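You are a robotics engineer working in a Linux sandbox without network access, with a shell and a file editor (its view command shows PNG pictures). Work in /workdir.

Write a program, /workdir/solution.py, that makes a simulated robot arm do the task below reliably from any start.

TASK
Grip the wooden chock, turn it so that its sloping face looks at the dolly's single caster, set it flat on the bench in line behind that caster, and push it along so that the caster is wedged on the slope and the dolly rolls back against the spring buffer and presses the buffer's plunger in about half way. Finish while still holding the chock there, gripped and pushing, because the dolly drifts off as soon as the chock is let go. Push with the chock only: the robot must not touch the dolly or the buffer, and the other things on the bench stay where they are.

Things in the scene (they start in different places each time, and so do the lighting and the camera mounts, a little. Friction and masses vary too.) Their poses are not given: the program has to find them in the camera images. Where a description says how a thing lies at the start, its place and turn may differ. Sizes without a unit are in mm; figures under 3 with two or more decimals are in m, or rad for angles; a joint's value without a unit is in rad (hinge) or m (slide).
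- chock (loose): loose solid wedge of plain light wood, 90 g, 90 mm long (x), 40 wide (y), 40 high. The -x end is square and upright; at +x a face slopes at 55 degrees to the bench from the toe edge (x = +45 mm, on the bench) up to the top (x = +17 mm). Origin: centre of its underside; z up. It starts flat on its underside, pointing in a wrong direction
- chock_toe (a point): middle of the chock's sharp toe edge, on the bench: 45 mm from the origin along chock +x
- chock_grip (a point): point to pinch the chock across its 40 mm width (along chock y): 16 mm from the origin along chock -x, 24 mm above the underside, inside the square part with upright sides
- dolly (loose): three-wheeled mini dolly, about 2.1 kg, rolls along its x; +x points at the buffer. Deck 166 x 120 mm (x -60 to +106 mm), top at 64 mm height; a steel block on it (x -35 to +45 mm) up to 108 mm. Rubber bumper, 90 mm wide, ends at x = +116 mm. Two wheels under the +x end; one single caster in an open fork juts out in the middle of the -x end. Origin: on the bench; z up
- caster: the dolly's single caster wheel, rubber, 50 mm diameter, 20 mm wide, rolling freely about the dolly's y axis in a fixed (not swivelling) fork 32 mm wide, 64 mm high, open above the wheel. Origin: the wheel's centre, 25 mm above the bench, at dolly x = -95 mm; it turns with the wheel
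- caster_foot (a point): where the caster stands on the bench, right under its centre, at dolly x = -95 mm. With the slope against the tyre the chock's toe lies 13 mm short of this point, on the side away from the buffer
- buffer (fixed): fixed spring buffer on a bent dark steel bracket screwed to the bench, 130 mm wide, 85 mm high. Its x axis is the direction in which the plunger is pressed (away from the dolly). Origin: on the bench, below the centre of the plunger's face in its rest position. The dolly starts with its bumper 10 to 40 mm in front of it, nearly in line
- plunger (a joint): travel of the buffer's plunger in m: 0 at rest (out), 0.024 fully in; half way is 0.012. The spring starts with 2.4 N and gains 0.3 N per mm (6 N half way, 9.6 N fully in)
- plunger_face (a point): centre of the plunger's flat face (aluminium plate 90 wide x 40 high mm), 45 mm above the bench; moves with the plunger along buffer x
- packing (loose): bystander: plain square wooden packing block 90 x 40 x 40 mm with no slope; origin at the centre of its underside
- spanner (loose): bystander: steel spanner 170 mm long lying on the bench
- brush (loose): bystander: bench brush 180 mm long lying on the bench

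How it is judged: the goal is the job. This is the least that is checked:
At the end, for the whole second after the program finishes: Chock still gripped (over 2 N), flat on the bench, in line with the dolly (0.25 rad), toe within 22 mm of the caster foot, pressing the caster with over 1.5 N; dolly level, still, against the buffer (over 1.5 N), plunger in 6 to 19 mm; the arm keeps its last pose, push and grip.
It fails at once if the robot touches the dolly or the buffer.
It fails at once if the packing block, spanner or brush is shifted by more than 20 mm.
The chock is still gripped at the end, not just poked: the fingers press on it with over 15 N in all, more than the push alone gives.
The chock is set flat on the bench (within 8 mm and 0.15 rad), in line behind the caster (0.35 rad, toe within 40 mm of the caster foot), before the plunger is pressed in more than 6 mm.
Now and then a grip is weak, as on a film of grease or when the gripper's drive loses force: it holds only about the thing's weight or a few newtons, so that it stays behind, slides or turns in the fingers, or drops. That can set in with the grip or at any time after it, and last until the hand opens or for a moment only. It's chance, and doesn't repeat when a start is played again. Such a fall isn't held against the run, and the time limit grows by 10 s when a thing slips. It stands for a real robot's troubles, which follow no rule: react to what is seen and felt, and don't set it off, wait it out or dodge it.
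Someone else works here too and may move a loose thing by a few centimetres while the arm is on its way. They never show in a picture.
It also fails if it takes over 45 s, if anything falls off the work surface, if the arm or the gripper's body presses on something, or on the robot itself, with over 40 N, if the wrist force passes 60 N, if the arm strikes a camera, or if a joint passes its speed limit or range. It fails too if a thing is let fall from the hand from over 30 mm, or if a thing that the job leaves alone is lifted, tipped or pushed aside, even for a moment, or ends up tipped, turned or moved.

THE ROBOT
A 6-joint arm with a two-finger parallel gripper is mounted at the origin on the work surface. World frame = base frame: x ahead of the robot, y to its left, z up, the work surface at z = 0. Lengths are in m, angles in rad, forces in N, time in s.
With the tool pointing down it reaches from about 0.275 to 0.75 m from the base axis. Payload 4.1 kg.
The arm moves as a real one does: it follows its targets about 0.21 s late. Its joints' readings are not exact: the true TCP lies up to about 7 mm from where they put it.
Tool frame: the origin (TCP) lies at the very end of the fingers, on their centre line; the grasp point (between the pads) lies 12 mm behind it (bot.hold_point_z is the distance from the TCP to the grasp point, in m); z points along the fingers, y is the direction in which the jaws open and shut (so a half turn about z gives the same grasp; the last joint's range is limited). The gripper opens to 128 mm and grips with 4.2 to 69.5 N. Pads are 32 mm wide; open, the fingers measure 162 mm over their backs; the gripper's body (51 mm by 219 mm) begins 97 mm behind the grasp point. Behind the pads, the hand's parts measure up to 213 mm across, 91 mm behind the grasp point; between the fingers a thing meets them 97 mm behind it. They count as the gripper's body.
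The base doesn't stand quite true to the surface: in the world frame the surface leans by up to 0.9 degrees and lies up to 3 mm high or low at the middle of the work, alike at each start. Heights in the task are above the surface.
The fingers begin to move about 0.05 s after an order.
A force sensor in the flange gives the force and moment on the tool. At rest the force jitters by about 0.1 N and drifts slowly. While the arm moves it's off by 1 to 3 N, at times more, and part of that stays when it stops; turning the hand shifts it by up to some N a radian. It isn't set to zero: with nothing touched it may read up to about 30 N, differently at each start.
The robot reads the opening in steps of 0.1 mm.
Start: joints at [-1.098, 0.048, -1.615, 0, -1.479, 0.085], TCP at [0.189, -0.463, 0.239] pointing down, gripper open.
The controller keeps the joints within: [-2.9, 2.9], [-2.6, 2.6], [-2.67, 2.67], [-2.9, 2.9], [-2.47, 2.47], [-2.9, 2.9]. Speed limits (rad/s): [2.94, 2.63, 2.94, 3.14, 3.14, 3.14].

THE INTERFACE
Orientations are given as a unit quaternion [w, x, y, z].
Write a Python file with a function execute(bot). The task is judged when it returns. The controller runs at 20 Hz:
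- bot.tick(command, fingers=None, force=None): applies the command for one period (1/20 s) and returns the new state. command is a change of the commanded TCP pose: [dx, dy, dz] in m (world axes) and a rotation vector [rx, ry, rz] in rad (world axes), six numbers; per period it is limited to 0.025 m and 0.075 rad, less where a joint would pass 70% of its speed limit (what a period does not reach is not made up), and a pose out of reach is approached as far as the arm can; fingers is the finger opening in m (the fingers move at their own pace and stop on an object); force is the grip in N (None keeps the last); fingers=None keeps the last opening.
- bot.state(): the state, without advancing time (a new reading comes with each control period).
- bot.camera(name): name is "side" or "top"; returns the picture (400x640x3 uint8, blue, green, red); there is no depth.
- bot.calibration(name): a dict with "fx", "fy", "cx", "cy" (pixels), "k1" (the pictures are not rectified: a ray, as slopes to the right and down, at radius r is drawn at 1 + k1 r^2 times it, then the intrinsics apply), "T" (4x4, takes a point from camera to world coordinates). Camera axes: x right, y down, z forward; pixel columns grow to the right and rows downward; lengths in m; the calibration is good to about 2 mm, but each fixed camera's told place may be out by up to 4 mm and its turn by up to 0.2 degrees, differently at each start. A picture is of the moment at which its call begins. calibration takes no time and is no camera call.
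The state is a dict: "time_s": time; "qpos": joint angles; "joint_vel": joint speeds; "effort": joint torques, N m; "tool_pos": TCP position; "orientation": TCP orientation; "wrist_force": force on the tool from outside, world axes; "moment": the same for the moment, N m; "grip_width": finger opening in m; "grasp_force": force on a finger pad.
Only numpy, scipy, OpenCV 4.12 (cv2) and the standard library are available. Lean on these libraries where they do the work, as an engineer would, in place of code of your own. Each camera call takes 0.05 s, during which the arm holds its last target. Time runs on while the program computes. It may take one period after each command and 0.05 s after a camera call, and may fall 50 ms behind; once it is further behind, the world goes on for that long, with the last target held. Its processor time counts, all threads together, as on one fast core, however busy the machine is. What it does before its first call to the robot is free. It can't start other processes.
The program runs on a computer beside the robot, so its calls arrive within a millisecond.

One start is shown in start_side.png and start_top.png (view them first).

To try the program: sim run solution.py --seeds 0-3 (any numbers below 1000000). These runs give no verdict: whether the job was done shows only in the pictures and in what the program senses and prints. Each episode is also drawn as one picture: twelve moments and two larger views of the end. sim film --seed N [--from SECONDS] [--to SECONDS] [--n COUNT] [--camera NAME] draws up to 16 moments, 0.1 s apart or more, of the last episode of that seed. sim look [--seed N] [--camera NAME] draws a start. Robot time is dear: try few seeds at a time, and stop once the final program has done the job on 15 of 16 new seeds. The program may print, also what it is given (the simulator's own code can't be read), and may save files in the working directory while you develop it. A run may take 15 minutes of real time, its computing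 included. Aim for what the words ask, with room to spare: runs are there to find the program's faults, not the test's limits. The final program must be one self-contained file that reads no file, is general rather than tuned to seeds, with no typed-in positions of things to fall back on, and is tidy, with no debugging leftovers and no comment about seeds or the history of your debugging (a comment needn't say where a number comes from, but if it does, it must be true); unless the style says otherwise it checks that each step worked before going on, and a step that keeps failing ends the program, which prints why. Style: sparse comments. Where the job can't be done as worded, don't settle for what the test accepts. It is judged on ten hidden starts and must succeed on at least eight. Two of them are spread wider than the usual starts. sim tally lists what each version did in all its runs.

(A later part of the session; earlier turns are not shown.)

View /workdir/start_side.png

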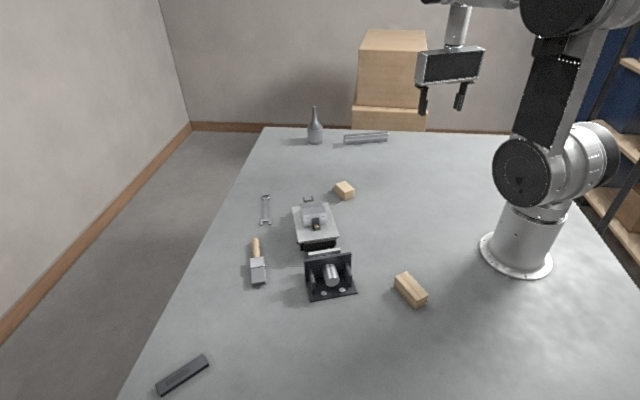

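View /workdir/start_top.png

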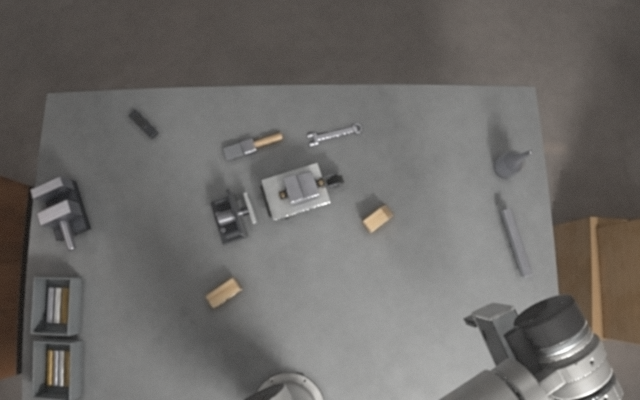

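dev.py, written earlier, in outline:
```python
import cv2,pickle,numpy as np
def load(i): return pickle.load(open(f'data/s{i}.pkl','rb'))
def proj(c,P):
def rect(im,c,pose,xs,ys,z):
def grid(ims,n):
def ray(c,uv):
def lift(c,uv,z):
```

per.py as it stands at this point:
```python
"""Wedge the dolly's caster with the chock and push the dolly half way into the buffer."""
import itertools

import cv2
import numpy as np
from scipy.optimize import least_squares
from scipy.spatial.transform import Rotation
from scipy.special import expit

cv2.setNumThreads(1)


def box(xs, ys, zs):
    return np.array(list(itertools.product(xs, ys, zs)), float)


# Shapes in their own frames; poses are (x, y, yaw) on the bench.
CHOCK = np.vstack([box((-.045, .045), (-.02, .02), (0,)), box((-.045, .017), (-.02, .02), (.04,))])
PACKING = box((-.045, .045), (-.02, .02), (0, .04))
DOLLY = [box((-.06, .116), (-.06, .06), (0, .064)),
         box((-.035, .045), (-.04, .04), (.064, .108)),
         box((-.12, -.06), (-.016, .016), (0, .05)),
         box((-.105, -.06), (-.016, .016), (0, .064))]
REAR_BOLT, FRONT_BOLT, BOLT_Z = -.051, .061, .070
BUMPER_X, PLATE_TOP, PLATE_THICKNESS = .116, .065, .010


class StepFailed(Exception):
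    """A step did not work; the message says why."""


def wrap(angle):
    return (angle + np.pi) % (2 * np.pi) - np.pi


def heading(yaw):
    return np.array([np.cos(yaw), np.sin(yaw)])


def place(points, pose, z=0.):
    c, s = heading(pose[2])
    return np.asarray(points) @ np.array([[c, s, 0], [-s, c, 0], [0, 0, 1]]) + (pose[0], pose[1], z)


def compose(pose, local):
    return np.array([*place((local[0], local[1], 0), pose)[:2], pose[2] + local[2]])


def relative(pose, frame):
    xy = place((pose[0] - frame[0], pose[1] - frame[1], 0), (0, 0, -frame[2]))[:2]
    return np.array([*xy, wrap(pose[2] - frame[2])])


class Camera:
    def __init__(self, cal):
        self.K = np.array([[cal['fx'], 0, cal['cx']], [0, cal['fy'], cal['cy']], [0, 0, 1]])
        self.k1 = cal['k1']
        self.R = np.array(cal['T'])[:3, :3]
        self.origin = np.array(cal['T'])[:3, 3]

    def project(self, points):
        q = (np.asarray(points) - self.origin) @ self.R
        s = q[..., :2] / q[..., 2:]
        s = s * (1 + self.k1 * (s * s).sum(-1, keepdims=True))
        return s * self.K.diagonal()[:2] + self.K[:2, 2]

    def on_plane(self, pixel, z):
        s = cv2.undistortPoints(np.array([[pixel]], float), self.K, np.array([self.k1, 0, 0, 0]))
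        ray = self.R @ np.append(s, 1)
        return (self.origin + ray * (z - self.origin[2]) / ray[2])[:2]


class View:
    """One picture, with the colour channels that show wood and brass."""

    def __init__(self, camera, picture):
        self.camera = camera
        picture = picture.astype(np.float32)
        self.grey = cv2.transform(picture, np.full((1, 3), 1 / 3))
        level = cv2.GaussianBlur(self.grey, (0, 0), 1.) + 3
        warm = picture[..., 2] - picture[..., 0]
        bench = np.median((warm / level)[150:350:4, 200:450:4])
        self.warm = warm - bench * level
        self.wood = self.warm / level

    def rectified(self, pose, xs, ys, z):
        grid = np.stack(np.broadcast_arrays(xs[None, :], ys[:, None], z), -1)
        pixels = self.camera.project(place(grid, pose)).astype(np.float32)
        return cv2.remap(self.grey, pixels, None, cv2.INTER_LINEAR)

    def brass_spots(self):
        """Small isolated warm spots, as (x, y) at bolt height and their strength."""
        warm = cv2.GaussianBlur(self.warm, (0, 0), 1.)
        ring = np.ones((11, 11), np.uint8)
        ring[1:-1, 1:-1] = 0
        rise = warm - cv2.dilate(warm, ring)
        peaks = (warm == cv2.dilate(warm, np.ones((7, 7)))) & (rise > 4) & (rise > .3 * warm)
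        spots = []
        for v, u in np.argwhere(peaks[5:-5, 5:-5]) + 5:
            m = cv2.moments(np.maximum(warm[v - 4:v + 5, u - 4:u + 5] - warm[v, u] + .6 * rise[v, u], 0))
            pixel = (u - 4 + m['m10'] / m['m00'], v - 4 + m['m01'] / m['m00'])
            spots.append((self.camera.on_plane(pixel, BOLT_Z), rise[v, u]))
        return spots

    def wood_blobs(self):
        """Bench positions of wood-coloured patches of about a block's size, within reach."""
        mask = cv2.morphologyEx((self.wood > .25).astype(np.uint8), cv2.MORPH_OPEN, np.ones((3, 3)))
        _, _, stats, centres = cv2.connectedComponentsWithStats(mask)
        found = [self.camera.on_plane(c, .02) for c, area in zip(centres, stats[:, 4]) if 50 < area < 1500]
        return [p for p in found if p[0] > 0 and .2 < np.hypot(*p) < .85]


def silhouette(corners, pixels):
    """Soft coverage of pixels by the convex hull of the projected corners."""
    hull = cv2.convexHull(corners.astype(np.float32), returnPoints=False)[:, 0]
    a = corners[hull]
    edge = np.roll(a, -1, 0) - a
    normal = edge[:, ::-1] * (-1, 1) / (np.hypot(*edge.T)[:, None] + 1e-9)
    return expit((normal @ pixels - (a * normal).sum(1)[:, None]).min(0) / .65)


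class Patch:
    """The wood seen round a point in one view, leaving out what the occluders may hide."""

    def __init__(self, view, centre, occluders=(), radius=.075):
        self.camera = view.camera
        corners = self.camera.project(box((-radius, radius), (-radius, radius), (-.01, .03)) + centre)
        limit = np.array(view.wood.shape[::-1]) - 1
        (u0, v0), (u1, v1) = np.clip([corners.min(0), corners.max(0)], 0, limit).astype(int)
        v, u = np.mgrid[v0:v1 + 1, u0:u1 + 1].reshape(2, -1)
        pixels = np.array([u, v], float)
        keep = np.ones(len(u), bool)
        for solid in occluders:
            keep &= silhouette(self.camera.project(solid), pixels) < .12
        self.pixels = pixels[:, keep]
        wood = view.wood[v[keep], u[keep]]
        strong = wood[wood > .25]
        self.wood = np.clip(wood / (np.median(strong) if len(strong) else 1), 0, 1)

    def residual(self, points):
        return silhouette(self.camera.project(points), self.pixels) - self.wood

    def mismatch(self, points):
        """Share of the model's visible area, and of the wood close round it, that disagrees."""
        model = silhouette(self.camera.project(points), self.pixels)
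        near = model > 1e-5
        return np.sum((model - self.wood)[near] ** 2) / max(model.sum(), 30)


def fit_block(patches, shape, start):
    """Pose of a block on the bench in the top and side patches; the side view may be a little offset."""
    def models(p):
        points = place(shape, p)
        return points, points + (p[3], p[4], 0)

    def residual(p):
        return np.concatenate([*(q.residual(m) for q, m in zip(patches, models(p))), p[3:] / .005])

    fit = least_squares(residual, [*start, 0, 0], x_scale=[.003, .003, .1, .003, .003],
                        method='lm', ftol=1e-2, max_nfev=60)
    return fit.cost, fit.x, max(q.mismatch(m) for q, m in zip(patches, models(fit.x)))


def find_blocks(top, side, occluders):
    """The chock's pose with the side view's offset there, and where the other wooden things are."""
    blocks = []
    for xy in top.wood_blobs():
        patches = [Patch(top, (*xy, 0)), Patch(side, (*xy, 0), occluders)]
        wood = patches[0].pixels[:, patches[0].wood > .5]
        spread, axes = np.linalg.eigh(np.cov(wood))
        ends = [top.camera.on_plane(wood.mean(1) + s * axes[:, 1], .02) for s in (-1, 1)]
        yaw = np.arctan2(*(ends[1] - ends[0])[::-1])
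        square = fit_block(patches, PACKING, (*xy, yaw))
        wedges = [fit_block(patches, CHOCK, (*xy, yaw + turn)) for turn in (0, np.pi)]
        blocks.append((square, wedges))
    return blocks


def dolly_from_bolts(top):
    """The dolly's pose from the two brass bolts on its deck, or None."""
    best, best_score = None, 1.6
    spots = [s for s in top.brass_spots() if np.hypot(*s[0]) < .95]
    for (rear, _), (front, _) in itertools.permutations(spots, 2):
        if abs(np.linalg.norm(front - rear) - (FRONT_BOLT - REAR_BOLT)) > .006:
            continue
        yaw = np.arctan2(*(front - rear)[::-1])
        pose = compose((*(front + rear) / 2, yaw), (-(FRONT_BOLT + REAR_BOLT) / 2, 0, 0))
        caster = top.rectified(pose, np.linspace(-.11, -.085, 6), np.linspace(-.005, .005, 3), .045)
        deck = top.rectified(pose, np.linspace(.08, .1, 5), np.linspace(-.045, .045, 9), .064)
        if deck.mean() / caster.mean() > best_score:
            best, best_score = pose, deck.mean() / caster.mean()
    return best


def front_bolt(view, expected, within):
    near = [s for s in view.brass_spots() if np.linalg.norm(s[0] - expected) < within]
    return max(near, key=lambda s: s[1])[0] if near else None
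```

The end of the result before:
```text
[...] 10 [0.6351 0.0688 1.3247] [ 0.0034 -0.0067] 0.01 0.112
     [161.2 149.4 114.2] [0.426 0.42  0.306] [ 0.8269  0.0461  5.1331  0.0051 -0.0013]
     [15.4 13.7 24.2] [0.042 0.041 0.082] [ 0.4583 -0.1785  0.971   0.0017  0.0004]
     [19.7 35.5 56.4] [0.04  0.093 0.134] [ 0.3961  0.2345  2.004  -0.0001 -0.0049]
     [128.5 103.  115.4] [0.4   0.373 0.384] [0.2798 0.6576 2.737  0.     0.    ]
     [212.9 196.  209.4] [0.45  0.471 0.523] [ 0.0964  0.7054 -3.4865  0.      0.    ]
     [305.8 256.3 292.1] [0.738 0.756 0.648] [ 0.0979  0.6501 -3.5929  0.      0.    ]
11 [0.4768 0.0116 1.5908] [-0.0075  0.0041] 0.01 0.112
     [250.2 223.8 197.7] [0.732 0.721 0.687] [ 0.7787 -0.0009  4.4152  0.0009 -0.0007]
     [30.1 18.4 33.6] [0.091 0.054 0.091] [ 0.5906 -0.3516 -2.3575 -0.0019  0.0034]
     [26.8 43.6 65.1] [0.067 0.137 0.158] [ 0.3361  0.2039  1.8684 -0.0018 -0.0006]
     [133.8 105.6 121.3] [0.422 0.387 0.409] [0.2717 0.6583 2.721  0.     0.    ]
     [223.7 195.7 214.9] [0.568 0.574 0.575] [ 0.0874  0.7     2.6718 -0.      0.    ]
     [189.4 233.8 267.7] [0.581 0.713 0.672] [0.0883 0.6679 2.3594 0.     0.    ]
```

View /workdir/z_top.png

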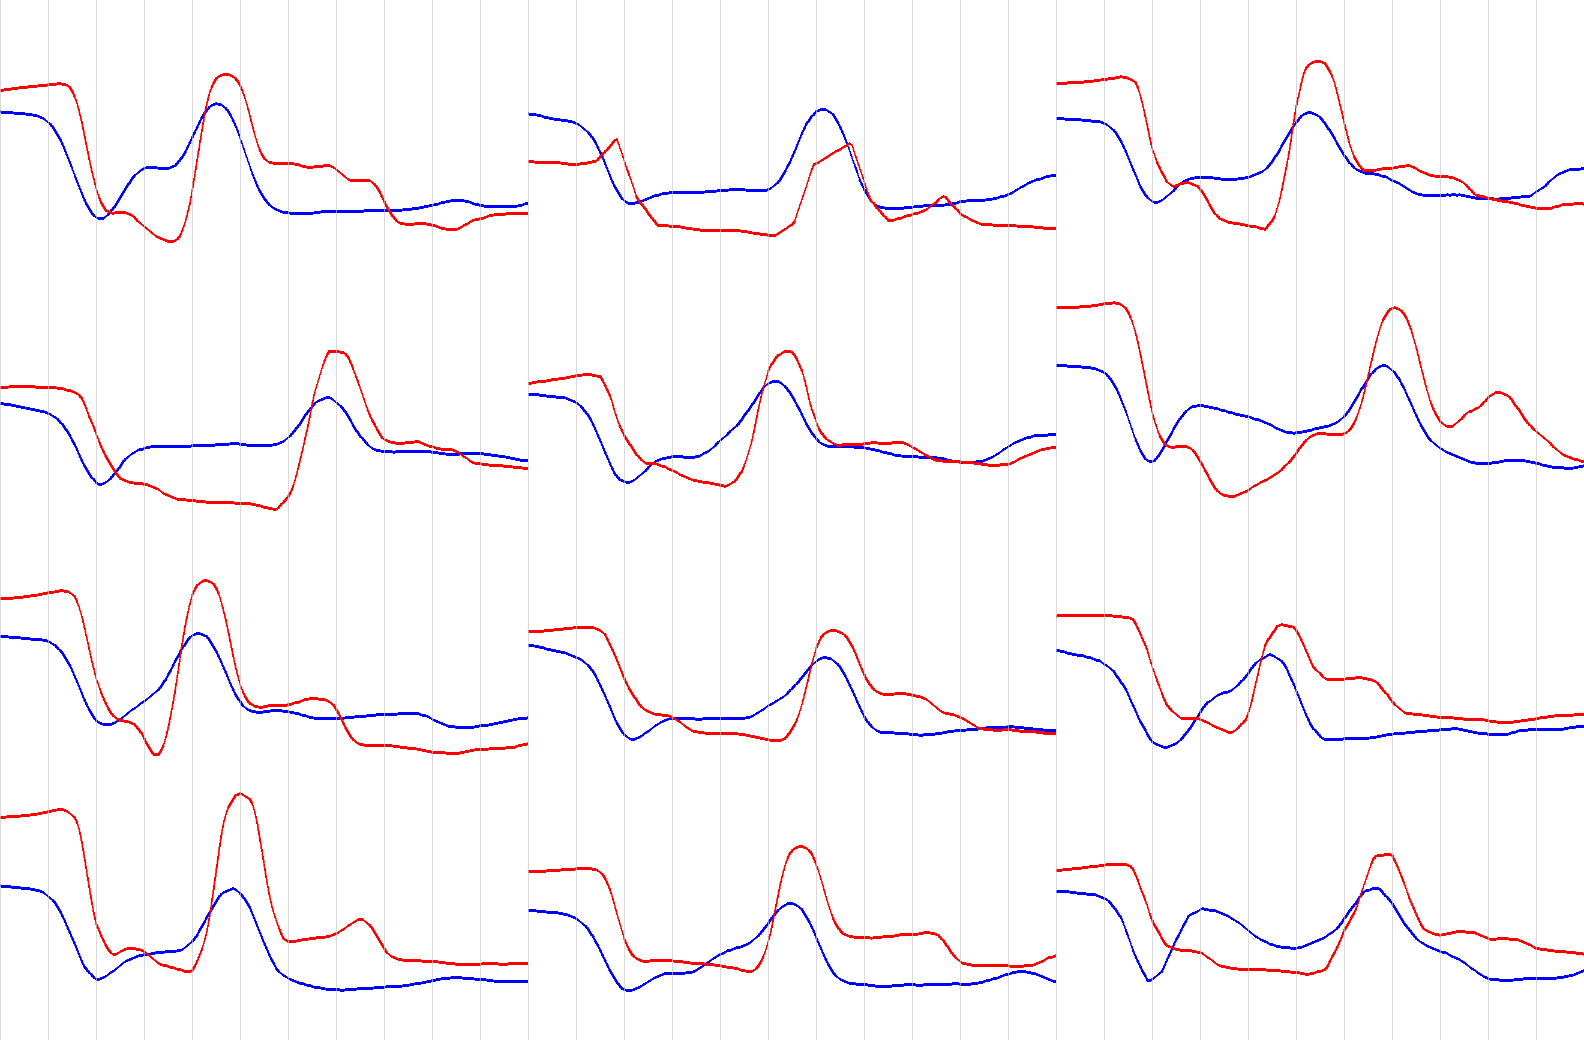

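```bash
cd /workdir; sed -i 's/-.051, .061, .070/-.051, .061, .072/' per.py
cat > t3.py <<'E'
from dev import *
import per
from per import *
for sg,off in((.65,0),(.5,0),(.8,0),(.65,.3),(.8,.3),(.65,.55)):
  def sil(corners,pixels):
    hull = cv2.convexHull(corners.astype(np.float32), returnPoints=False)[:, 0]
    a = corners[hull]
    edge = np.roll(a, -1, 0) - a
    normal = edge[:, ::-1] * (-1, 1) / (np.hypot(*edge.T)[:, None] + 1e-9)
    return expit(((normal @ pixels - (a * normal).sum(1)[:, None]).min(0)+off) / sg)
  per.silhouette=sil;C=[];P=[]
  for i in range(12):
    d=load(i)
    top,side=[View(Camera(d['cal'][n]),np.mean(d[n][:2],0)) for n in('top','side')]
    D=dolly_from_bolts(top);fb=compose(D,(FRONT_BOLT,0,0))[:2];sb=front_bolt(side,fb,.025)
    side.camera.origin[:2]+=fb-sb
    for s,w in find_blocks(top,side,[place(s,D) for s in DOLLY]):
        a,b=sorted([w[0][0],w[1][0]])
        if s[1][1]<-.15:C.append((a,s[0]-a,b-a))
        elif s[1][0]<.45 and s[1][1]<.4:P.append((s[0],s[0]-a))
  print(sg,off,np.mean(C,0),np.min(C,0),np.mean(P,0),np.max(P,0))
E
python3 t3.py
cat > logw.py <<'E'


_execute = execute
def execute(bot):
    import pickle
    class W:
        hold_point_z=bot.hold_point_z
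        def __init__(s): s.log=[];s.pics=[]
        def tick(s,c,fingers=None,force=None):
            st=bot.tick(c,fingers=fingers,force=force);s.log.append((np.array(c),fingers,force,st));return st
        def state(s): return bot.state()
        def camera(s,n):
            st=bot.state();p=bot.camera(n);s.pics.append((n,st,p));return p
        def calibration(s,n): return bot.calibration(n)
    w=W();cal={n:bot.calibration(n) for n in('top','side')}
    try:_execute(w)
    finally:
        k=int(abs(cal['top']['T'][0][3])*1e9)%1000000
        print('log',k,'t',bot.state()['time_s'])
        for n in('top','side'): w.camera(n)
        pickle.dump(dict(log=w.log,pics=w.pics,cal=cal),open(f'/workdir/data/r_{k}.pkl','wb'))
E
cat > proto.py <<'E'

def execute(bot):
    np.set_printoptions(precision=4,suppress=True)
    cams={n:Camera(bot.calibration(n)) for n in('top','side')}
    top,side=[View(cams[n],bot.camera(n)) for n in('top','side')]
    D=dolly_from_bolts(top);fb=compose(D,(FRONT_BOLT,0,0))[:2];sb=front_bolt(side,fb,.025)
    side.camera.origin[:2]+=fb-sb
    B=[(s[0]-min(w[0][0],w[1][0]),min(w,key=lambda f:f[0])) for s,w in find_blocks(top,side,[place(s,D) for s in DOLLY])]
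    C=max([b for b in B if b[1][2]<.15],key=lambda b:b[0])[1][1][:3]
    xs=np.arange(.12,.18,.0005);p=top.rectified(D,xs,np.r_[-.03:.03:.002],.065).mean(0);gap=xs[p.argmax()]-.005-.116
    print(D,C,gap)
    def meas():
        s=bot.state();R=Rotation.from_quat(s['orientation'],scalar_first=True).as_matrix()
        return np.array([*s['tool_pos'],np.arctan2(R[1,0],R[0,0])])
    cmd=meas()
    def step(d,**k):
        cmd[:]+=d;return bot.tick([*d[:3],0,0,d[3]],**k)
    def wait(n,**k):
        for _ in range(n):step(np.zeros(4),**k)
    def move(g,v=.3,**k):
        d=np.array(g)-cmd;n=int(max(np.linalg.norm(d[:3])/v,abs(d[3])/1.2)*1.57*20)+4
        for f in np.diff((1-np.cos(np.linspace(0,np.pi,n+1)))/2):step(d*f,**k)
        wait(8);print(round(bot.state()['time_s'],2),'err',meas()-cmd,bot.state()['wrist_force'],bot.state()['qpos'])
    def snap(): bot.camera('side');bot.camera('top')
    G=compose(C,(-.016,0,0));P=compose(D,(-.095-.013-.061-.025,0,0));turn=wrap(P[2]-G[2])
    yaw=min((G[2]+k*np.pi for k in range(-4,4)),key=lambda y:max(abs(np.arctan2(G[1],G[0])-y),abs(np.arctan2(P[1],P[0])-y-turn)))
    move([*G[:2],.065,yaw],fingers=.085);snap()
    move([*G[:2],.012,yaw],.1);snap();wait(16,fingers=0,force=45);snap()
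    move([*G[:2],.036,yaw],.1);snap()
    move([*P[:2],.036,yaw+turn],.2);snap()
    move([*P[:2],.02,yaw+turn],.1)
    f0=bot.state()['wrist_force']
    while cmd[2]>0:
        s=step(np.array([0,0,-.0004,0]))
        if s['wrist_force'][2]-f0[2]>3:break
    cmd0=meas();step(np.array([0,0,cmd0[2]-cmd[2],0]));wait(8);snap();print(meas(),cmd,bot.state()['wrist_force']-f0)
    L=.025+gap+.012
    for k in range(6):
        move(cmd+[*heading(D[2])*L/6,0,0],.03);snap();print('   f',bot.state()['wrist_force']-f0)
    wait(20);snap()
E
cat per.py proto.py logw.py > run.py; sim run run.py --seeds 0,4
```

```text
0.65 0 [15.3984  9.6371 15.2045] [11.8637 -1.2067 10.9563] [ 21.6639 -16.2831] [31.2487 -9.976 ]
0.5 0 [20.0213 10.2979 16.0542] [15.9875 -1.3652 11.4595] [ 27.7873 -16.9884] [ 37.2772 -10.3233]
0.8 0 [12.1216  9.0437 14.3061] [ 8.7203 -1.0984 10.397 ] [ 17.2646 -15.4865] [26.892  -9.4606]
0.65 0.3 [13.3286 13.0841 15.7713] [11.0365 -0.4026  7.7634] [ 19.2795 -12.5365] [25.5483 -7.0822]
0.8 0.3 [10.1882 12.3055 14.7988] [ 7.9146 -0.3818  7.3165] [ 14.9914 -11.9204] [21.4293 -6.7148]
0.65 0.55 [13.4682 15.8954 16.0206] [10.7035  0.1666  4.8062] [19.6268 -9.1321] [25.2131 -4.5089]
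seed 0: ran (22.09 s, 0.09 s of it while the program computed)
  peaks (forces smoothed over 0.04 s; joint_speed as a share of its limit): {'wrist_N': 27.71, 'joint_speed': 0.4}
  printed:
    [0.6007 0.0968 1.1653] [ 0.4766 -0.2361 -2.635 ] 0.014499999999999999
    2.99 err [-0.0003 -0.0006  0.0008 -0.0018] [ -6.3306   1.6791 -17.8776] [-0.3584  0.2813 -1.7239  0.0001 -1.1354 -0.8632]
    4.49 err [ 0.0004 -0.0002  0.0007 -0.    ] [ -6.2478   1.7965 -18.0847] [-0.3572  0.3518 -1.7591  0.0001 -1.0296 -0.8638]
    6.44 err [-0.     -0.     -0.0001  0.0001] [ -5.9303   1.9221 -19.0831] [-0.3572  0.3196 -1.7453 -0.     -1.0765 -0.8638]
    10.34 err [-0.0004 -0.0003 -0.      0.0008] [ 10.445    5.1636 -17.9623] [-0.0745  0.2932 -1.7783 -0.0004 -1.0709  1.9012]
    11.29 err [-0.0002  0.0001 -0.0002 -0.0001] [ 11.0967   6.3228 -18.8169] [-0.0741  0.3159 -1.7882  0.0002 -1.0381  1.9023]
    [ 0.5242 -0.0814  0.0123 -1.9763] [ 0.5242 -0.0815  0.0124 -1.9763] [-0.995   2.6139 14.4197]
    13.99 err [-0.     -0.0003 -0.      0.0001] [ 11.6206   4.9867 -13.7301] [-0.0592  0.3317 -1.786  -0.0003 -1.0237  1.9172]
       f [ 0.4722 -1.1138  4.092 ]
    15.09 err [-0.0001 -0.0002 -0.      0.    ] [ 10.8535   3.9708 -15.1495] [-0.044   0.3374 -1.7787 -0.0001 -1.0255  1.9324]
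       f [-0.0425 -2.2199  2.8081]
    16.19 err [-0.0011 -0.0012 -0.0002 -0.    ] [  7.0162  -4.9026 -14.3491] [-0.03    0.3434 -1.7713 -0.0017 -1.0294  1.9472]
       f [ -4.4121 -11.3556   4.4783]
    17.29 err [-0.0018 -0.0015 -0.0003  0.0003] [  5.2133  -7.0967 -12.8089] [-0.0154  0.3496 -1.7636 -0.0023 -1.0323  1.9619]
       f [ -5.6773 -13.3622   6.0648]
    18.39 err [-0.0022 -0.0018 -0.0004  0.0004] [  4.3253  -8.151  -12.9233] [-0.0009  0.3562 -1.7553 -0.0028 -1.0351  1.9765]
       f [ -6.7048 -14.3073   6.03  ]
    19.49 err [-0.0036 -0.0039 -0.0005  0.0008] [  0.4815 -18.2132 -11.5237] [ 0.0121  0.3631 -1.7473 -0.0063 -1.0396  1.9908]
       f [-10.7896 -24.3319   7.4128]
    log 498289 t 20.6917
seed 4: ran (23.22 s, 0.12 s of it while the program computed)
  peaks (forces smoothed over 0.04 s; joint_speed as a share of its limit): {'wrist_N': 14.52, 'joint_speed': 0.36}
  printed:
    [ 0.5409 -0.0042  1.6127] [ 0.5953 -0.2279  5.3004] 0.020500000000000004
    3.42 err [-0.0004 -0.0005  0.0009 -0.0008] [-11.5618  -1.8516  -3.6049] [-0.2837  0.4924 -1.4474  0.0001 -1.2009  0.6998]
    4.92 err [ 0.0004 -0.0001  0.0007 -0.    ] [-11.3204  -1.4936  -3.3783] [-0.2828  0.5533 -1.482   0.0001 -1.1055  0.7   ]
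    6.87 err [ 0.     -0.0001 -0.      0.0001] [-11.1004  -1.9898  -4.986 ] [-0.2828  0.5254 -1.4683 -0.0001 -1.1476  0.7   ]
    10.92 err [-0.     -0.0001 -0.     -0.0007] [-3.5895  3.1418 -4.8214] [-0.2735  0.4243 -1.608  -0.0001 -1.1094 -1.8855]
    11.87 err [-0.0003  0.     -0.0003  0.    ] [-3.4025  2.9722 -4.4494] [-0.2735  0.4448 -1.6182 -0.0001 -1.0795 -1.8862]
    [ 0.5492 -0.1982  0.0127  1.6128] [ 0.549  -0.198   0.0129  1.6127] [-2.1989 -0.4861 12.2834]
    14.62 err [ 0.0003 -0.0004 -0.0001  0.0008] [-3.777   1.1451  2.135 ] [-0.2581  0.446  -1.6329 -0.0001 -1.0627 -1.8715]
       f [-0.2116 -1.863   6.4588]
    15.82 err [ 0.0001 -0.0004 -0.0001  0.0002] [-3.1799  0.1177  0.1591] [-0.2422  0.4372 -1.6448 -0.0005 -1.0594 -1.8549]
       f [ 0.4317 -2.7856  4.4312]
    17.02 err [-0.0001 -0.0001 -0.     -0.0002] [-4.1942  0.0483 -1.1972] [-0.226   0.4291 -1.6557  0.0002 -1.057  -1.8386]
       f [-1.2485 -3.066   4.1511]
    18.22 err [-0.     -0.0003  0.     -0.0003] [-4.087  -2.1665 -1.2646] [-0.21    0.4215 -1.666   0.0001 -1.0542 -1.8224]
       f [-0.7115 -5.0555  3.5289]
    19.42 err [ 0.0008 -0.0016  0.0004  0.0001] [-2.563  -8.1437 -1.8989] [-0.1941  0.4141 -1.6752 -0.0023 -1.0499 -1.8058]
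       f [  1.1284 -11.2078   2.6948]
    20.62 err [ 0.0011 -0.002   0.0006  0.0001] [ -0.9999 -10.2016  -1.9984] [-0.1779  0.4072 -1.6843 -0.003  -1.047  -1.7891]
       f [  2.4592 -13.2277   2.6836]
    log 378485 t 21.8167
seed 0 drawn, picture: /workdir/pics/film_14_0.png
seed 4 drawn, picture: /workdir/pics/film_14_4.png
2 run
```

View /workdir/pics/film_14_0.png

```bash
cd /workdir; cat > t4.py <<'E'
from dev import *
import sys
o=[]
for k in sys.argv[1:]:
    r=pickle.load(open(f'data/r_{k}.pkl','rb'))
    for n in('side','top'):
        P=[p for p in r['pics'] if p[0]==n]
        for j in (1,2,4,6,9,13):
            _,st,im=P[j];c=proj(r['cal'][n],st['tool_pos']+(0,.09 if j>5 else 0,0))
            w=110 if j>5 else 70
            if n=='top':w=150
            o.append(cv2.resize(cv2.getRectSubPix(im,(w,w),tuple(c.round())),(330,330),interpolation=cv2.INTER_CUBIC))
cv2.imwrite('z_top.png',grid(o,6))
E
python3 t4.py 498289 378485
```

View /workdir/z_top.png

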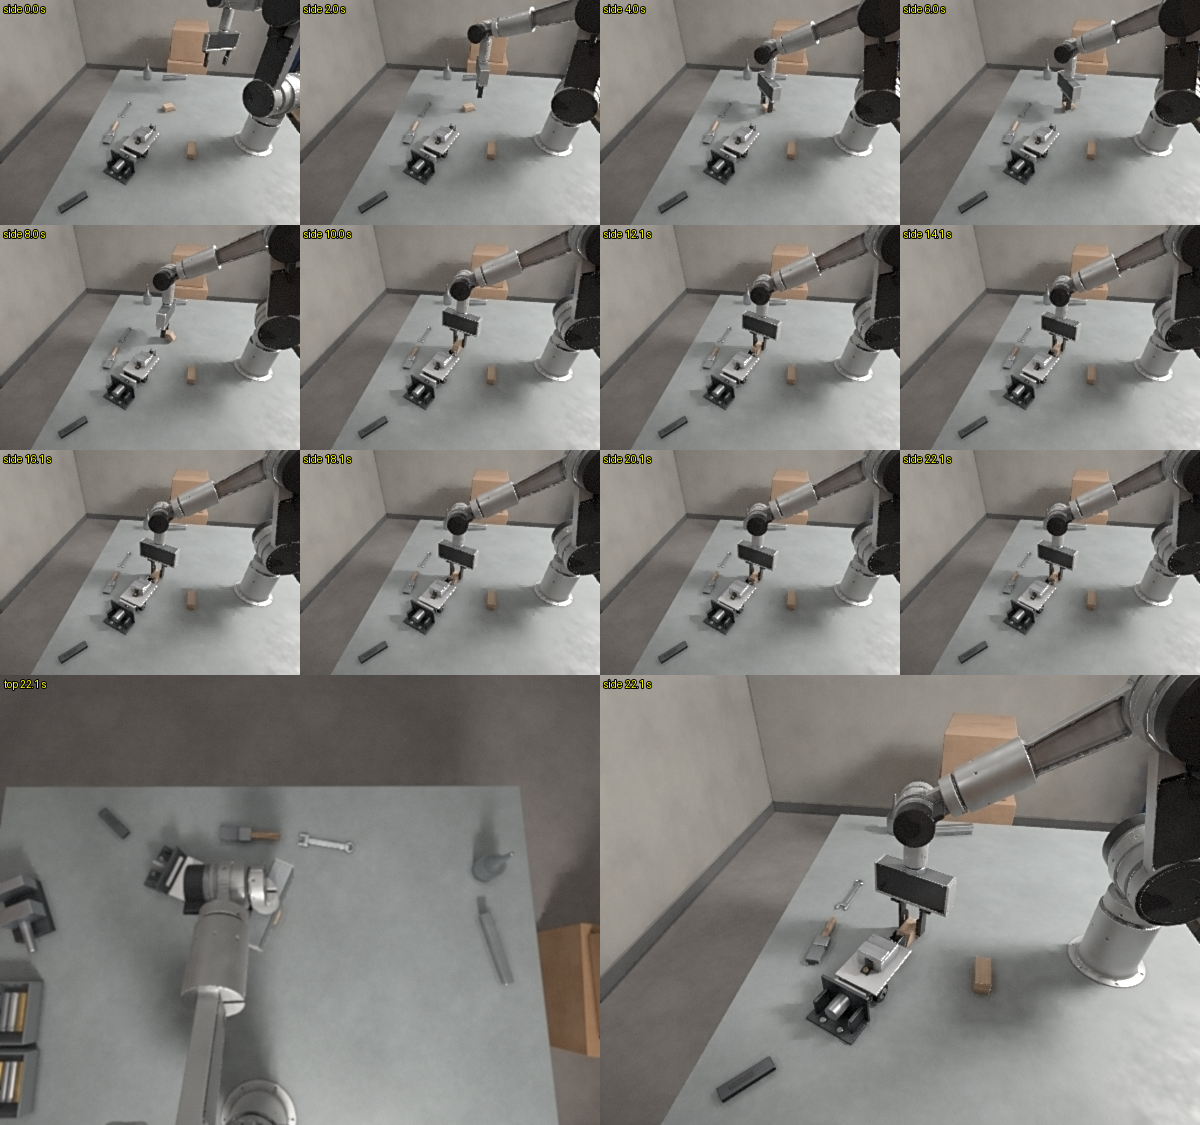

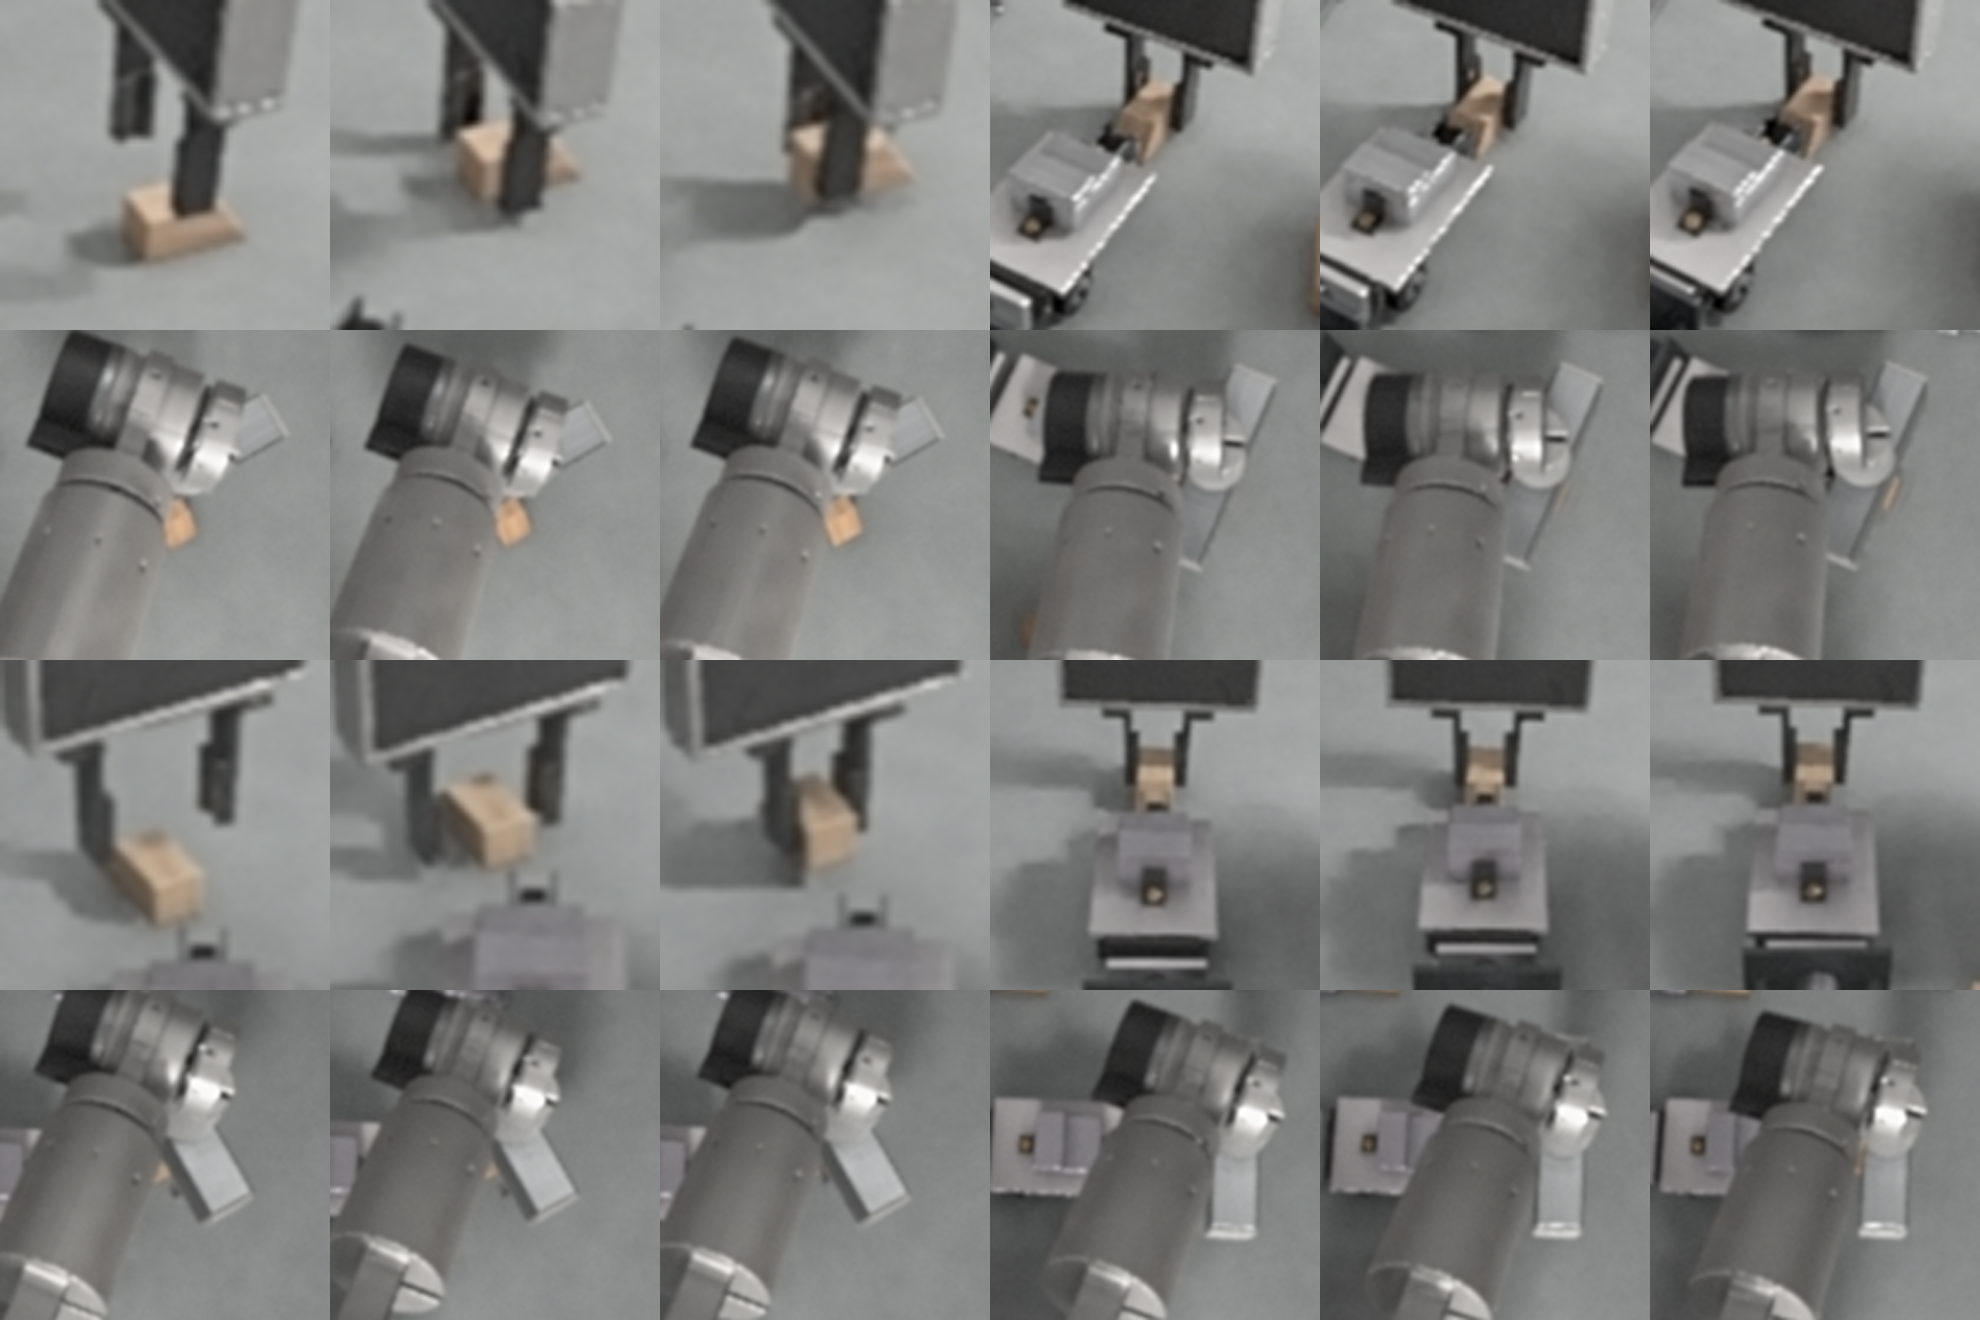

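```bash
cd /workdir; python3 - <<'E'
s=open('per.py').read()
s=s.replace(".min(0) / .65)",".min(0) / .8 + .2)").replace("expit((normal","expit((normal")
a=s.index("class Patch:");b=s.index("def fit_block")
s=s[:a]+'''class Patch:
    """The wood seen round a point in one view. Behind occluders, missing wood is no evidence."""

    def __init__(self, view, centre, occluders=(), radius=.075):
        self.camera = view.camera
        corners = self.camera.project(box((-radius, radius), (-radius, radius), (-.01, .04)) + centre)
        limit = np.array(view.wood.shape[::-1]) - 1
        (u0, v0), (u1, v1) = np.clip([corners.min(0), corners.max(0)], 0, limit).astype(int)
        v, u = np.mgrid[v0:v1 + 1, u0:u1 + 1].reshape(2, -1)
        self.pixels = np.array([u, v], float)
        self.hidden = np.zeros(len(u), bool)
        for solid in occluders:
            self.hidden |= silhouette(self.camera.project(solid), self.pixels) > .2
        wood = view.wood[v, u]
        strong = wood[wood > .25]
        self.wood = np.clip(wood / (np.median(strong) if len(strong) else 1), 0, 1)

    def residual(self, points):
        error = silhouette(self.camera.project(points), self.pixels) - self.wood
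        return np.where(self.hidden, np.minimum(error, 0), error)

    def mismatch(self, points):
        """Disagreement in and close round the model, as a share of the wood that it explains."""
        model = silhouette(self.camera.project(points), self.pixels)
        return np.sum(self.residual(points)[model > 1e-4] ** 2) / (model @ self.wood + 1e-6)


'''+s[b:]
s+='''

def hand_solids(hand, opening):
    """Fingers and gripper body, enlarged by the doubt about where they are."""
    pose = hand[[0, 1, 3]]
    fingers = [box((-.02, .02), (s * (opening / 2 - .003), s * (opening / 2 + .022)), (-.004, .11))
               for s in (-1, 1)]
    return [place(solid, pose, hand[2]) for solid in (*fingers, box((-.03, .03), (-.114, .114), (.098, .2)))]


def fit_chock(patch, start, z=0., yaw_doubt=1.):
    def residual(p):
        return np.append(patch.residual(place(CHOCK, p, z)), (p - start) / (.03, .03, yaw_doubt))

    fit = least_squares(residual, start, x_scale=[.003, .003, .1], method='lm', ftol=1e-3, max_nfev=40)
    return fit.cost, fit.x, patch.mismatch(place(CHOCK, fit.x, z))
'''
open('per.py','w').write(s)
E
cat > t5.py <<'E'
from dev import *
from per import *
import sys,time
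def hand(s):
    R=Rotation.from_quat(s['orientation'],scalar_first=True).as_matrix()
    return np.array([*s['tool_pos'],np.arctan2(R[1,0],R[0,0])])
o=[]
for k,C in (('498289',[ 0.4766,-0.2361,-2.635 ]),('378485',[ 0.5953,-0.2279,5.3004])):
    r=pickle.load(open(f'data/r_{k}.pkl','rb'));cams={n:Camera(r['cal'][n]) for n in r['cal']}
    S=[p for p in r['pics'] if p[0]=='side'];top=View(cams['top'],r['pics'][0][2])
    D=dolly_from_bolts(top);fb=compose(D,(FRONT_BOLT,0,0))[:2];sb=front_bolt(View(cams['side'],S[0][2]),fb,.025);cams['side'].origin[:2]+=fb-sb
    im=np.full((260,880,3),255,'u1')
    for j,(_,st,pic) in enumerate(S):
        t0=time.process_time()
        v=View(cams['side'],pic);h=hand(st);b=front_bolt(v,fb,.07);Dn=D+[*(b-fb),0]
        H=h[[0,1,3]].copy()
        if abs(wrap(H[2]-(C[2] if j<5 else D[2])))>1.6:H[2]+=np.pi
        g=np.array(C) if j<3 else compose(H,(.016,0,0));z=h[2]-.012 if j in(4,5) else 0
        p=Patch(v,(*g[:2],z),hand_solids(h,st['grip_width'])+[place(s,Dn) for s in DOLLY])
        f=fit_chock(p,g,z,1 if j<3 else .03)
        print(j,round(f[0],1),round(f[2],3),'inhand',relative(f[1],H),'vs dolly',relative(f[1],Dn),'dolly',relative(Dn,D)[:2],'tcp',relative(H,Dn)[:2],round(st['grip_width'],4),round(st['grasp_force'],1),round(time.process_time()-t0,3))
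        pr=v.rectified(D,np.arange(.09,.2,.0005),np.r_[-.03:.03:.002],.065).mean(0)
        if j in(0,8,9,10,11,12):cv2.polylines(im,[np.c_[np.arange(len(pr))*4,255-pr].astype('i4')],False,[(0,0,0),(255,0,0),(0,160,0),(0,0,255),(255,0,255),(0,200,255)][max(j-7,0)],2)
    for k in range(11):cv2.line(im,(k*80,0),(k*80,260),(200,200,200))
    o.append(im)
    L=r['log'];z=0
    idx=[i for i,l in enumerate(L) if abs(l[0][2]+.0004)<1e-9 and l[0][0]==0]
    for l in L[idx[0]-1:idx[-1]+9]:print(l[0][2].round(4),l[3]['tool_pos'][2].round(4),l[3]['wrist_force'][2].round(1),end=' | ')
    print();print([(round(l[3]['grip_width'],4),round(l[3]['grasp_force'])) for l in L if l[1]==0])
cv2.imwrite('z_top.png',grid(o,1))
E
python3 t5.py
```

View /workdir/z_top.png

```text
0 1.9 0.013 inhand [-0.1011  0.3523 -1.3866] vs dolly [-0.3546 -0.0176  2.5483] dolly [0. 0.] tcp [-0.6766  0.1575] 0.1285 0.0 0.009
1 1.8 0.013 inhand [ 0.0154 -0.0001  0.0904] vs dolly [-0.355  -0.0174  2.5715] dolly [-0.0001 -0.    ] tcp [-0.3428 -0.0269] 0.085 0.0 0.008
2 7.4 0.057 inhand [ 0.0165  0.0046 -0.0847] vs dolly [-0.358  -0.0212  2.3982] dolly [0.     0.0001] tcp [-0.3422 -0.0276] 0.085 0.0 0.007
3 9.3 0.088 inhand [ 0.0176  0.0105 -0.0147] vs dolly [-0.3626 -0.0246  2.4682] dolly [-0.     -0.0001] tcp [-0.3422 -0.027 ] 0.04 44.7 0.007
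4 11.2 0.106 inhand [ 0.0182  0.0087 -0.0144] vs dolly [-0.3619 -0.0228  2.4686] dolly [-0.0001 -0.    ] tcp [-0.3422 -0.0271] 0.04 44.7 0.007
5 7.1 0.033 inhand [ 0.0328 -0.0096  0.0143] vs dolly [-0.1675 -0.009   0.0151] dolly [ 0.006  -0.0003] tcp [-0.2004  0.0005] 0.04 44.7 0.008
6 7.7 0.041 inhand [ 0.0332 -0.01    0.0071] vs dolly [-0.167  -0.0099  0.007 ] dolly [ 0.0063 -0.0001] tcp [-0.2002  0.0001] 0.04 44.7 0.008
7 6.6 0.036 inhand [ 0.0352 -0.0101 -0.003 ] vs dolly [-0.1568 -0.0101 -0.003 ] dolly [ 0.0063 -0.0001] tcp [-0.1919 -0.    ] 0.04 44.7 0.008
8 6.7 0.037 inhand [ 0.0341 -0.0102 -0.0017] vs dolly [-0.1549 -0.0099 -0.0017] dolly [ 0.012  -0.0003] tcp [-0.189   0.0003] 0.04 44.7 0.008
9 9.1 0.048 inhand [ 0.0333 -0.0106  0.0027] vs dolly [-0.1555 -0.0099  0.0027] dolly [ 0.019  -0.0001] tcp [-0.1888  0.0007] 0.04 44.7 0.008
10 8.3 0.046 inhand [ 0.0332 -0.0095  0.0038] vs dolly [-0.1552 -0.008   0.0041] dolly [ 0.0267 -0.0004] tcp [-0.1884  0.0014] 0.04 44.7 0.008
11 10.3 0.055 inhand [ 0.0346 -0.0098 -0.0041] vs dolly [-0.1554 -0.0088 -0.0037] dolly [0.0365 0.0003] tcp [-0.1901  0.001 ] 0.04 44.7 0.007
12 10.0 0.05 inhand [ 0.0341 -0.0094  0.0021] vs dolly [-0.1523 -0.0083  0.0029] dolly [0.0389 0.0008] tcp [-0.1864  0.001 ] 0.0399 44.9 0.007
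13 10.7 0.055 inhand [ 0.0343 -0.0095  0.001 ] vs dolly [-0.1521 -0.0085  0.0018] dolly [0.0389 0.0008] tcp [-0.1864  0.0009] 0.0399 44.9 0.007
14 10.4 0.054 inhand [ 0.0345 -0.0095 -0.0018] vs dolly [-0.152  -0.0085 -0.0011] dolly [0.039  0.0008] tcp [-0.1865  0.001 ] 0.0399 44.9 0.007
0.0 0.0198 -18.8 | -0.0004 0.0199 -18.9 | -0.0004 0.0199 -18.4 | -0.0004 0.02 -18.8 | -0.0004 0.0199 -18.8 | -0.0004 0.0199 -18.7 | -0.0004 0.0199 -18.2 | -0.0004 0.0196 -18.0 | -0.0004 0.0192 -18.0 | -0.0004 0.0186 -18.4 | -0.0004 0.018 -18.7 | -0.0004 0.0174 -18.5 | -0.0004 0.0168 -18.7 | -0.0004 0.0163 -18.4 | -0.0004 0.0159 -18.4 | -0.0004 0.0155 -18.5 | -0.0004 0.0151 -18.2 | -0.0004 0.0148 -18.5 | -0.0004 0.0144 -18.6 | -0.0004 0.014 -18.3 | -0.0004 0.0136 -18.3 | -0.0004 0.0132 -18.1 | -0.0004 0.0128 -18.1 | -0.0004 0.0124 -13.0 | 0.0016 0.0123 -1.1 | 0.0 0.0122 -0.8 | 0.0 0.0122 -1.6 | 0.0 0.0122 -1.4 | 0.0 0.0122 -1.8 | 0.0 0.0123 -2.8 | 0.0 0.0123 -4.1 | 0.0 0.0123 -4.4 | 
[(0.085, 0), (0.0805, 0), (0.0719, 0), (0.062, 0), (0.0517, 0), (0.0411, 0), (0.04, 45), (0.04, 45), (0.04, 45), (0.04, 45), (0.04, 45), (0.04, 45), (0.04, 45), (0.04, 45), (0.04, 45), (0.04, 45)]
0 1.9 0.015 inhand [-0.0633  0.465   0.1849] vs dolly [-0.2263 -0.0453 -2.6108] dolly [ 0. -0.] tcp [-0.4435  0.3707] 0.1285 0.0 0.006
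1 2.3 0.014 inhand [0.0171 0.0013 0.0107] vs dolly [-0.2268 -0.0466 -2.5856] dolly [0.0003 0.0003] tcp [-0.2128 -0.0366] 0.085 0.0 0.006
2 5.8 0.035 inhand [0.0157 0.0041 0.3331] vs dolly [-0.2233 -0.0489 -2.2624] dolly [-0.0001  0.0003] tcp [-0.2121 -0.0372] 0.085 0.0 0.008
3 3.4 0.025 inhand [ 0.0189 -0.0007 -0.0026] vs dolly [-0.2285 -0.0461 -2.5981] dolly [-0.0001  0.0002] tcp [-0.212  -0.0368] 0.0402 44.3 0.006
4 4.2 0.034 inhand [ 0.0189 -0.0004 -0.0038] vs dolly [-0.2284 -0.0464 -2.5993] dolly [0.     0.0003] tcp [-0.2121 -0.0369] 0.0402 44.3 0.006
5 8.1 0.06 inhand [ 0.0292 -0.0041 -0.0091] vs dolly [-0.1648 -0.0042 -0.0097] dolly [-0.      0.0001] tcp [-0.194  -0.0001] 0.0402 44.3 0.007
6 9.1 0.08 inhand [ 0.0285 -0.0044 -0.0084] vs dolly [-0.1656 -0.0047 -0.0083] dolly [-0.      0.0002] tcp [-0.1941 -0.0003] 0.0402 44.2 0.007
7 8.6 0.081 inhand [ 0.0273 -0.0035 -0.0068] vs dolly [-0.1576 -0.0039 -0.006 ] dolly [0.0001 0.0002] tcp [-0.1849 -0.0005] 0.0402 44.2 0.007
8 8.1 0.081 inhand [ 0.0272 -0.0034 -0.0057] vs dolly [-0.1504 -0.0039 -0.0055] dolly [0.0024 0.0005] tcp [-0.1776 -0.0005] 0.0402 44.3 0.007
9 8.6 0.084 inhand [ 0.0271 -0.0031 -0.0067] vs dolly [-0.1506 -0.0035 -0.0069] dolly [0.0123 0.0006] tcp [-0.1777 -0.0005] 0.0402 44.2 0.007
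10 9.0 0.085 inhand [ 0.0267 -0.0025 -0.0061] vs dolly [-0.1495 -0.0027 -0.0063] dolly [0.0202 0.0002] tcp [-0.1761 -0.0001] 0.0402 44.2 0.007
11 7.9 0.074 inhand [ 0.0264 -0.0034 -0.0076] vs dolly [-0.1491 -0.0046 -0.0076] dolly [0.0278 0.0005] tcp [-0.1755 -0.0012] 0.0402 44.3 0.007
12 8.9 0.08 inhand [ 0.0257 -0.003  -0.0097] vs dolly [-0.1508 -0.0052 -0.0097] dolly [0.0379 0.0012] tcp [-0.1765 -0.0022] 0.0402 44.3 0.007
13 9.3 0.083 inhand [ 0.0257 -0.0032 -0.0109] vs dolly [-0.1508 -0.0051 -0.0109] dolly [0.038  0.0009] tcp [-0.1766 -0.002 ] 0.0402 44.3 0.007
14 9.2 0.082 inhand [ 0.0256 -0.003  -0.0096] vs dolly [-0.151  -0.0051 -0.0096] dolly [0.038  0.0011] tcp [-0.1766 -0.0021] 0.0402 44.3 0.007
0.0 0.0197 -4.4 | -0.0004 0.0198 -4.2 | -0.0004 0.0199 -4.3 | -0.0004 0.0199 -4.3 | -0.0004 0.0199 -4.4 | -0.0004 0.0199 -4.6 | -0.0004 0.0199 -4.2 | -0.0004 0.0197 -4.4 | -0.0004 0.0193 -4.6 | -0.0004 0.0188 -4.0 | -0.0004 0.0181 -3.8 | -0.0004 0.0175 -4.4 | -0.0004 0.0169 -4.4 | -0.0004 0.0163 -4.5 | -0.0004 0.0159 -4.3 | -0.0004 0.0155 -4.1 | -0.0004 0.0151 -4.1 | -0.0004 0.0148 -4.0 | -0.0004 0.0144 -4.1 | -0.0004 0.014 -4.1 | -0.0004 0.0136 -4.4 | -0.0004 0.0132 -3.1 | -0.0004 0.0129 -0.9 | 0.0017 0.0127 10.2 | 0.0 0.0127 12.1 | 0.0 0.0127 11.4 | 0.0 0.0127 11.1 | 0.0 0.0127 10.7 | 0.0 0.0127 9.3 | 0.0 0.0127 8.4 | 0.0 0.0127 7.9 | 
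[(0.085, 0), (0.0805, 0), (0.0719, 0), (0.062, 0), (0.0517, 0), (0.0411, 0), (0.0402, 44), (0.0402, 44), (0.0402, 44), (0.0402, 44), (0.0402, 44), (0.0402, 44), (0.0402, 44), (0.0402, 44), (0.0402, 44), (0.0402, 44)]
```

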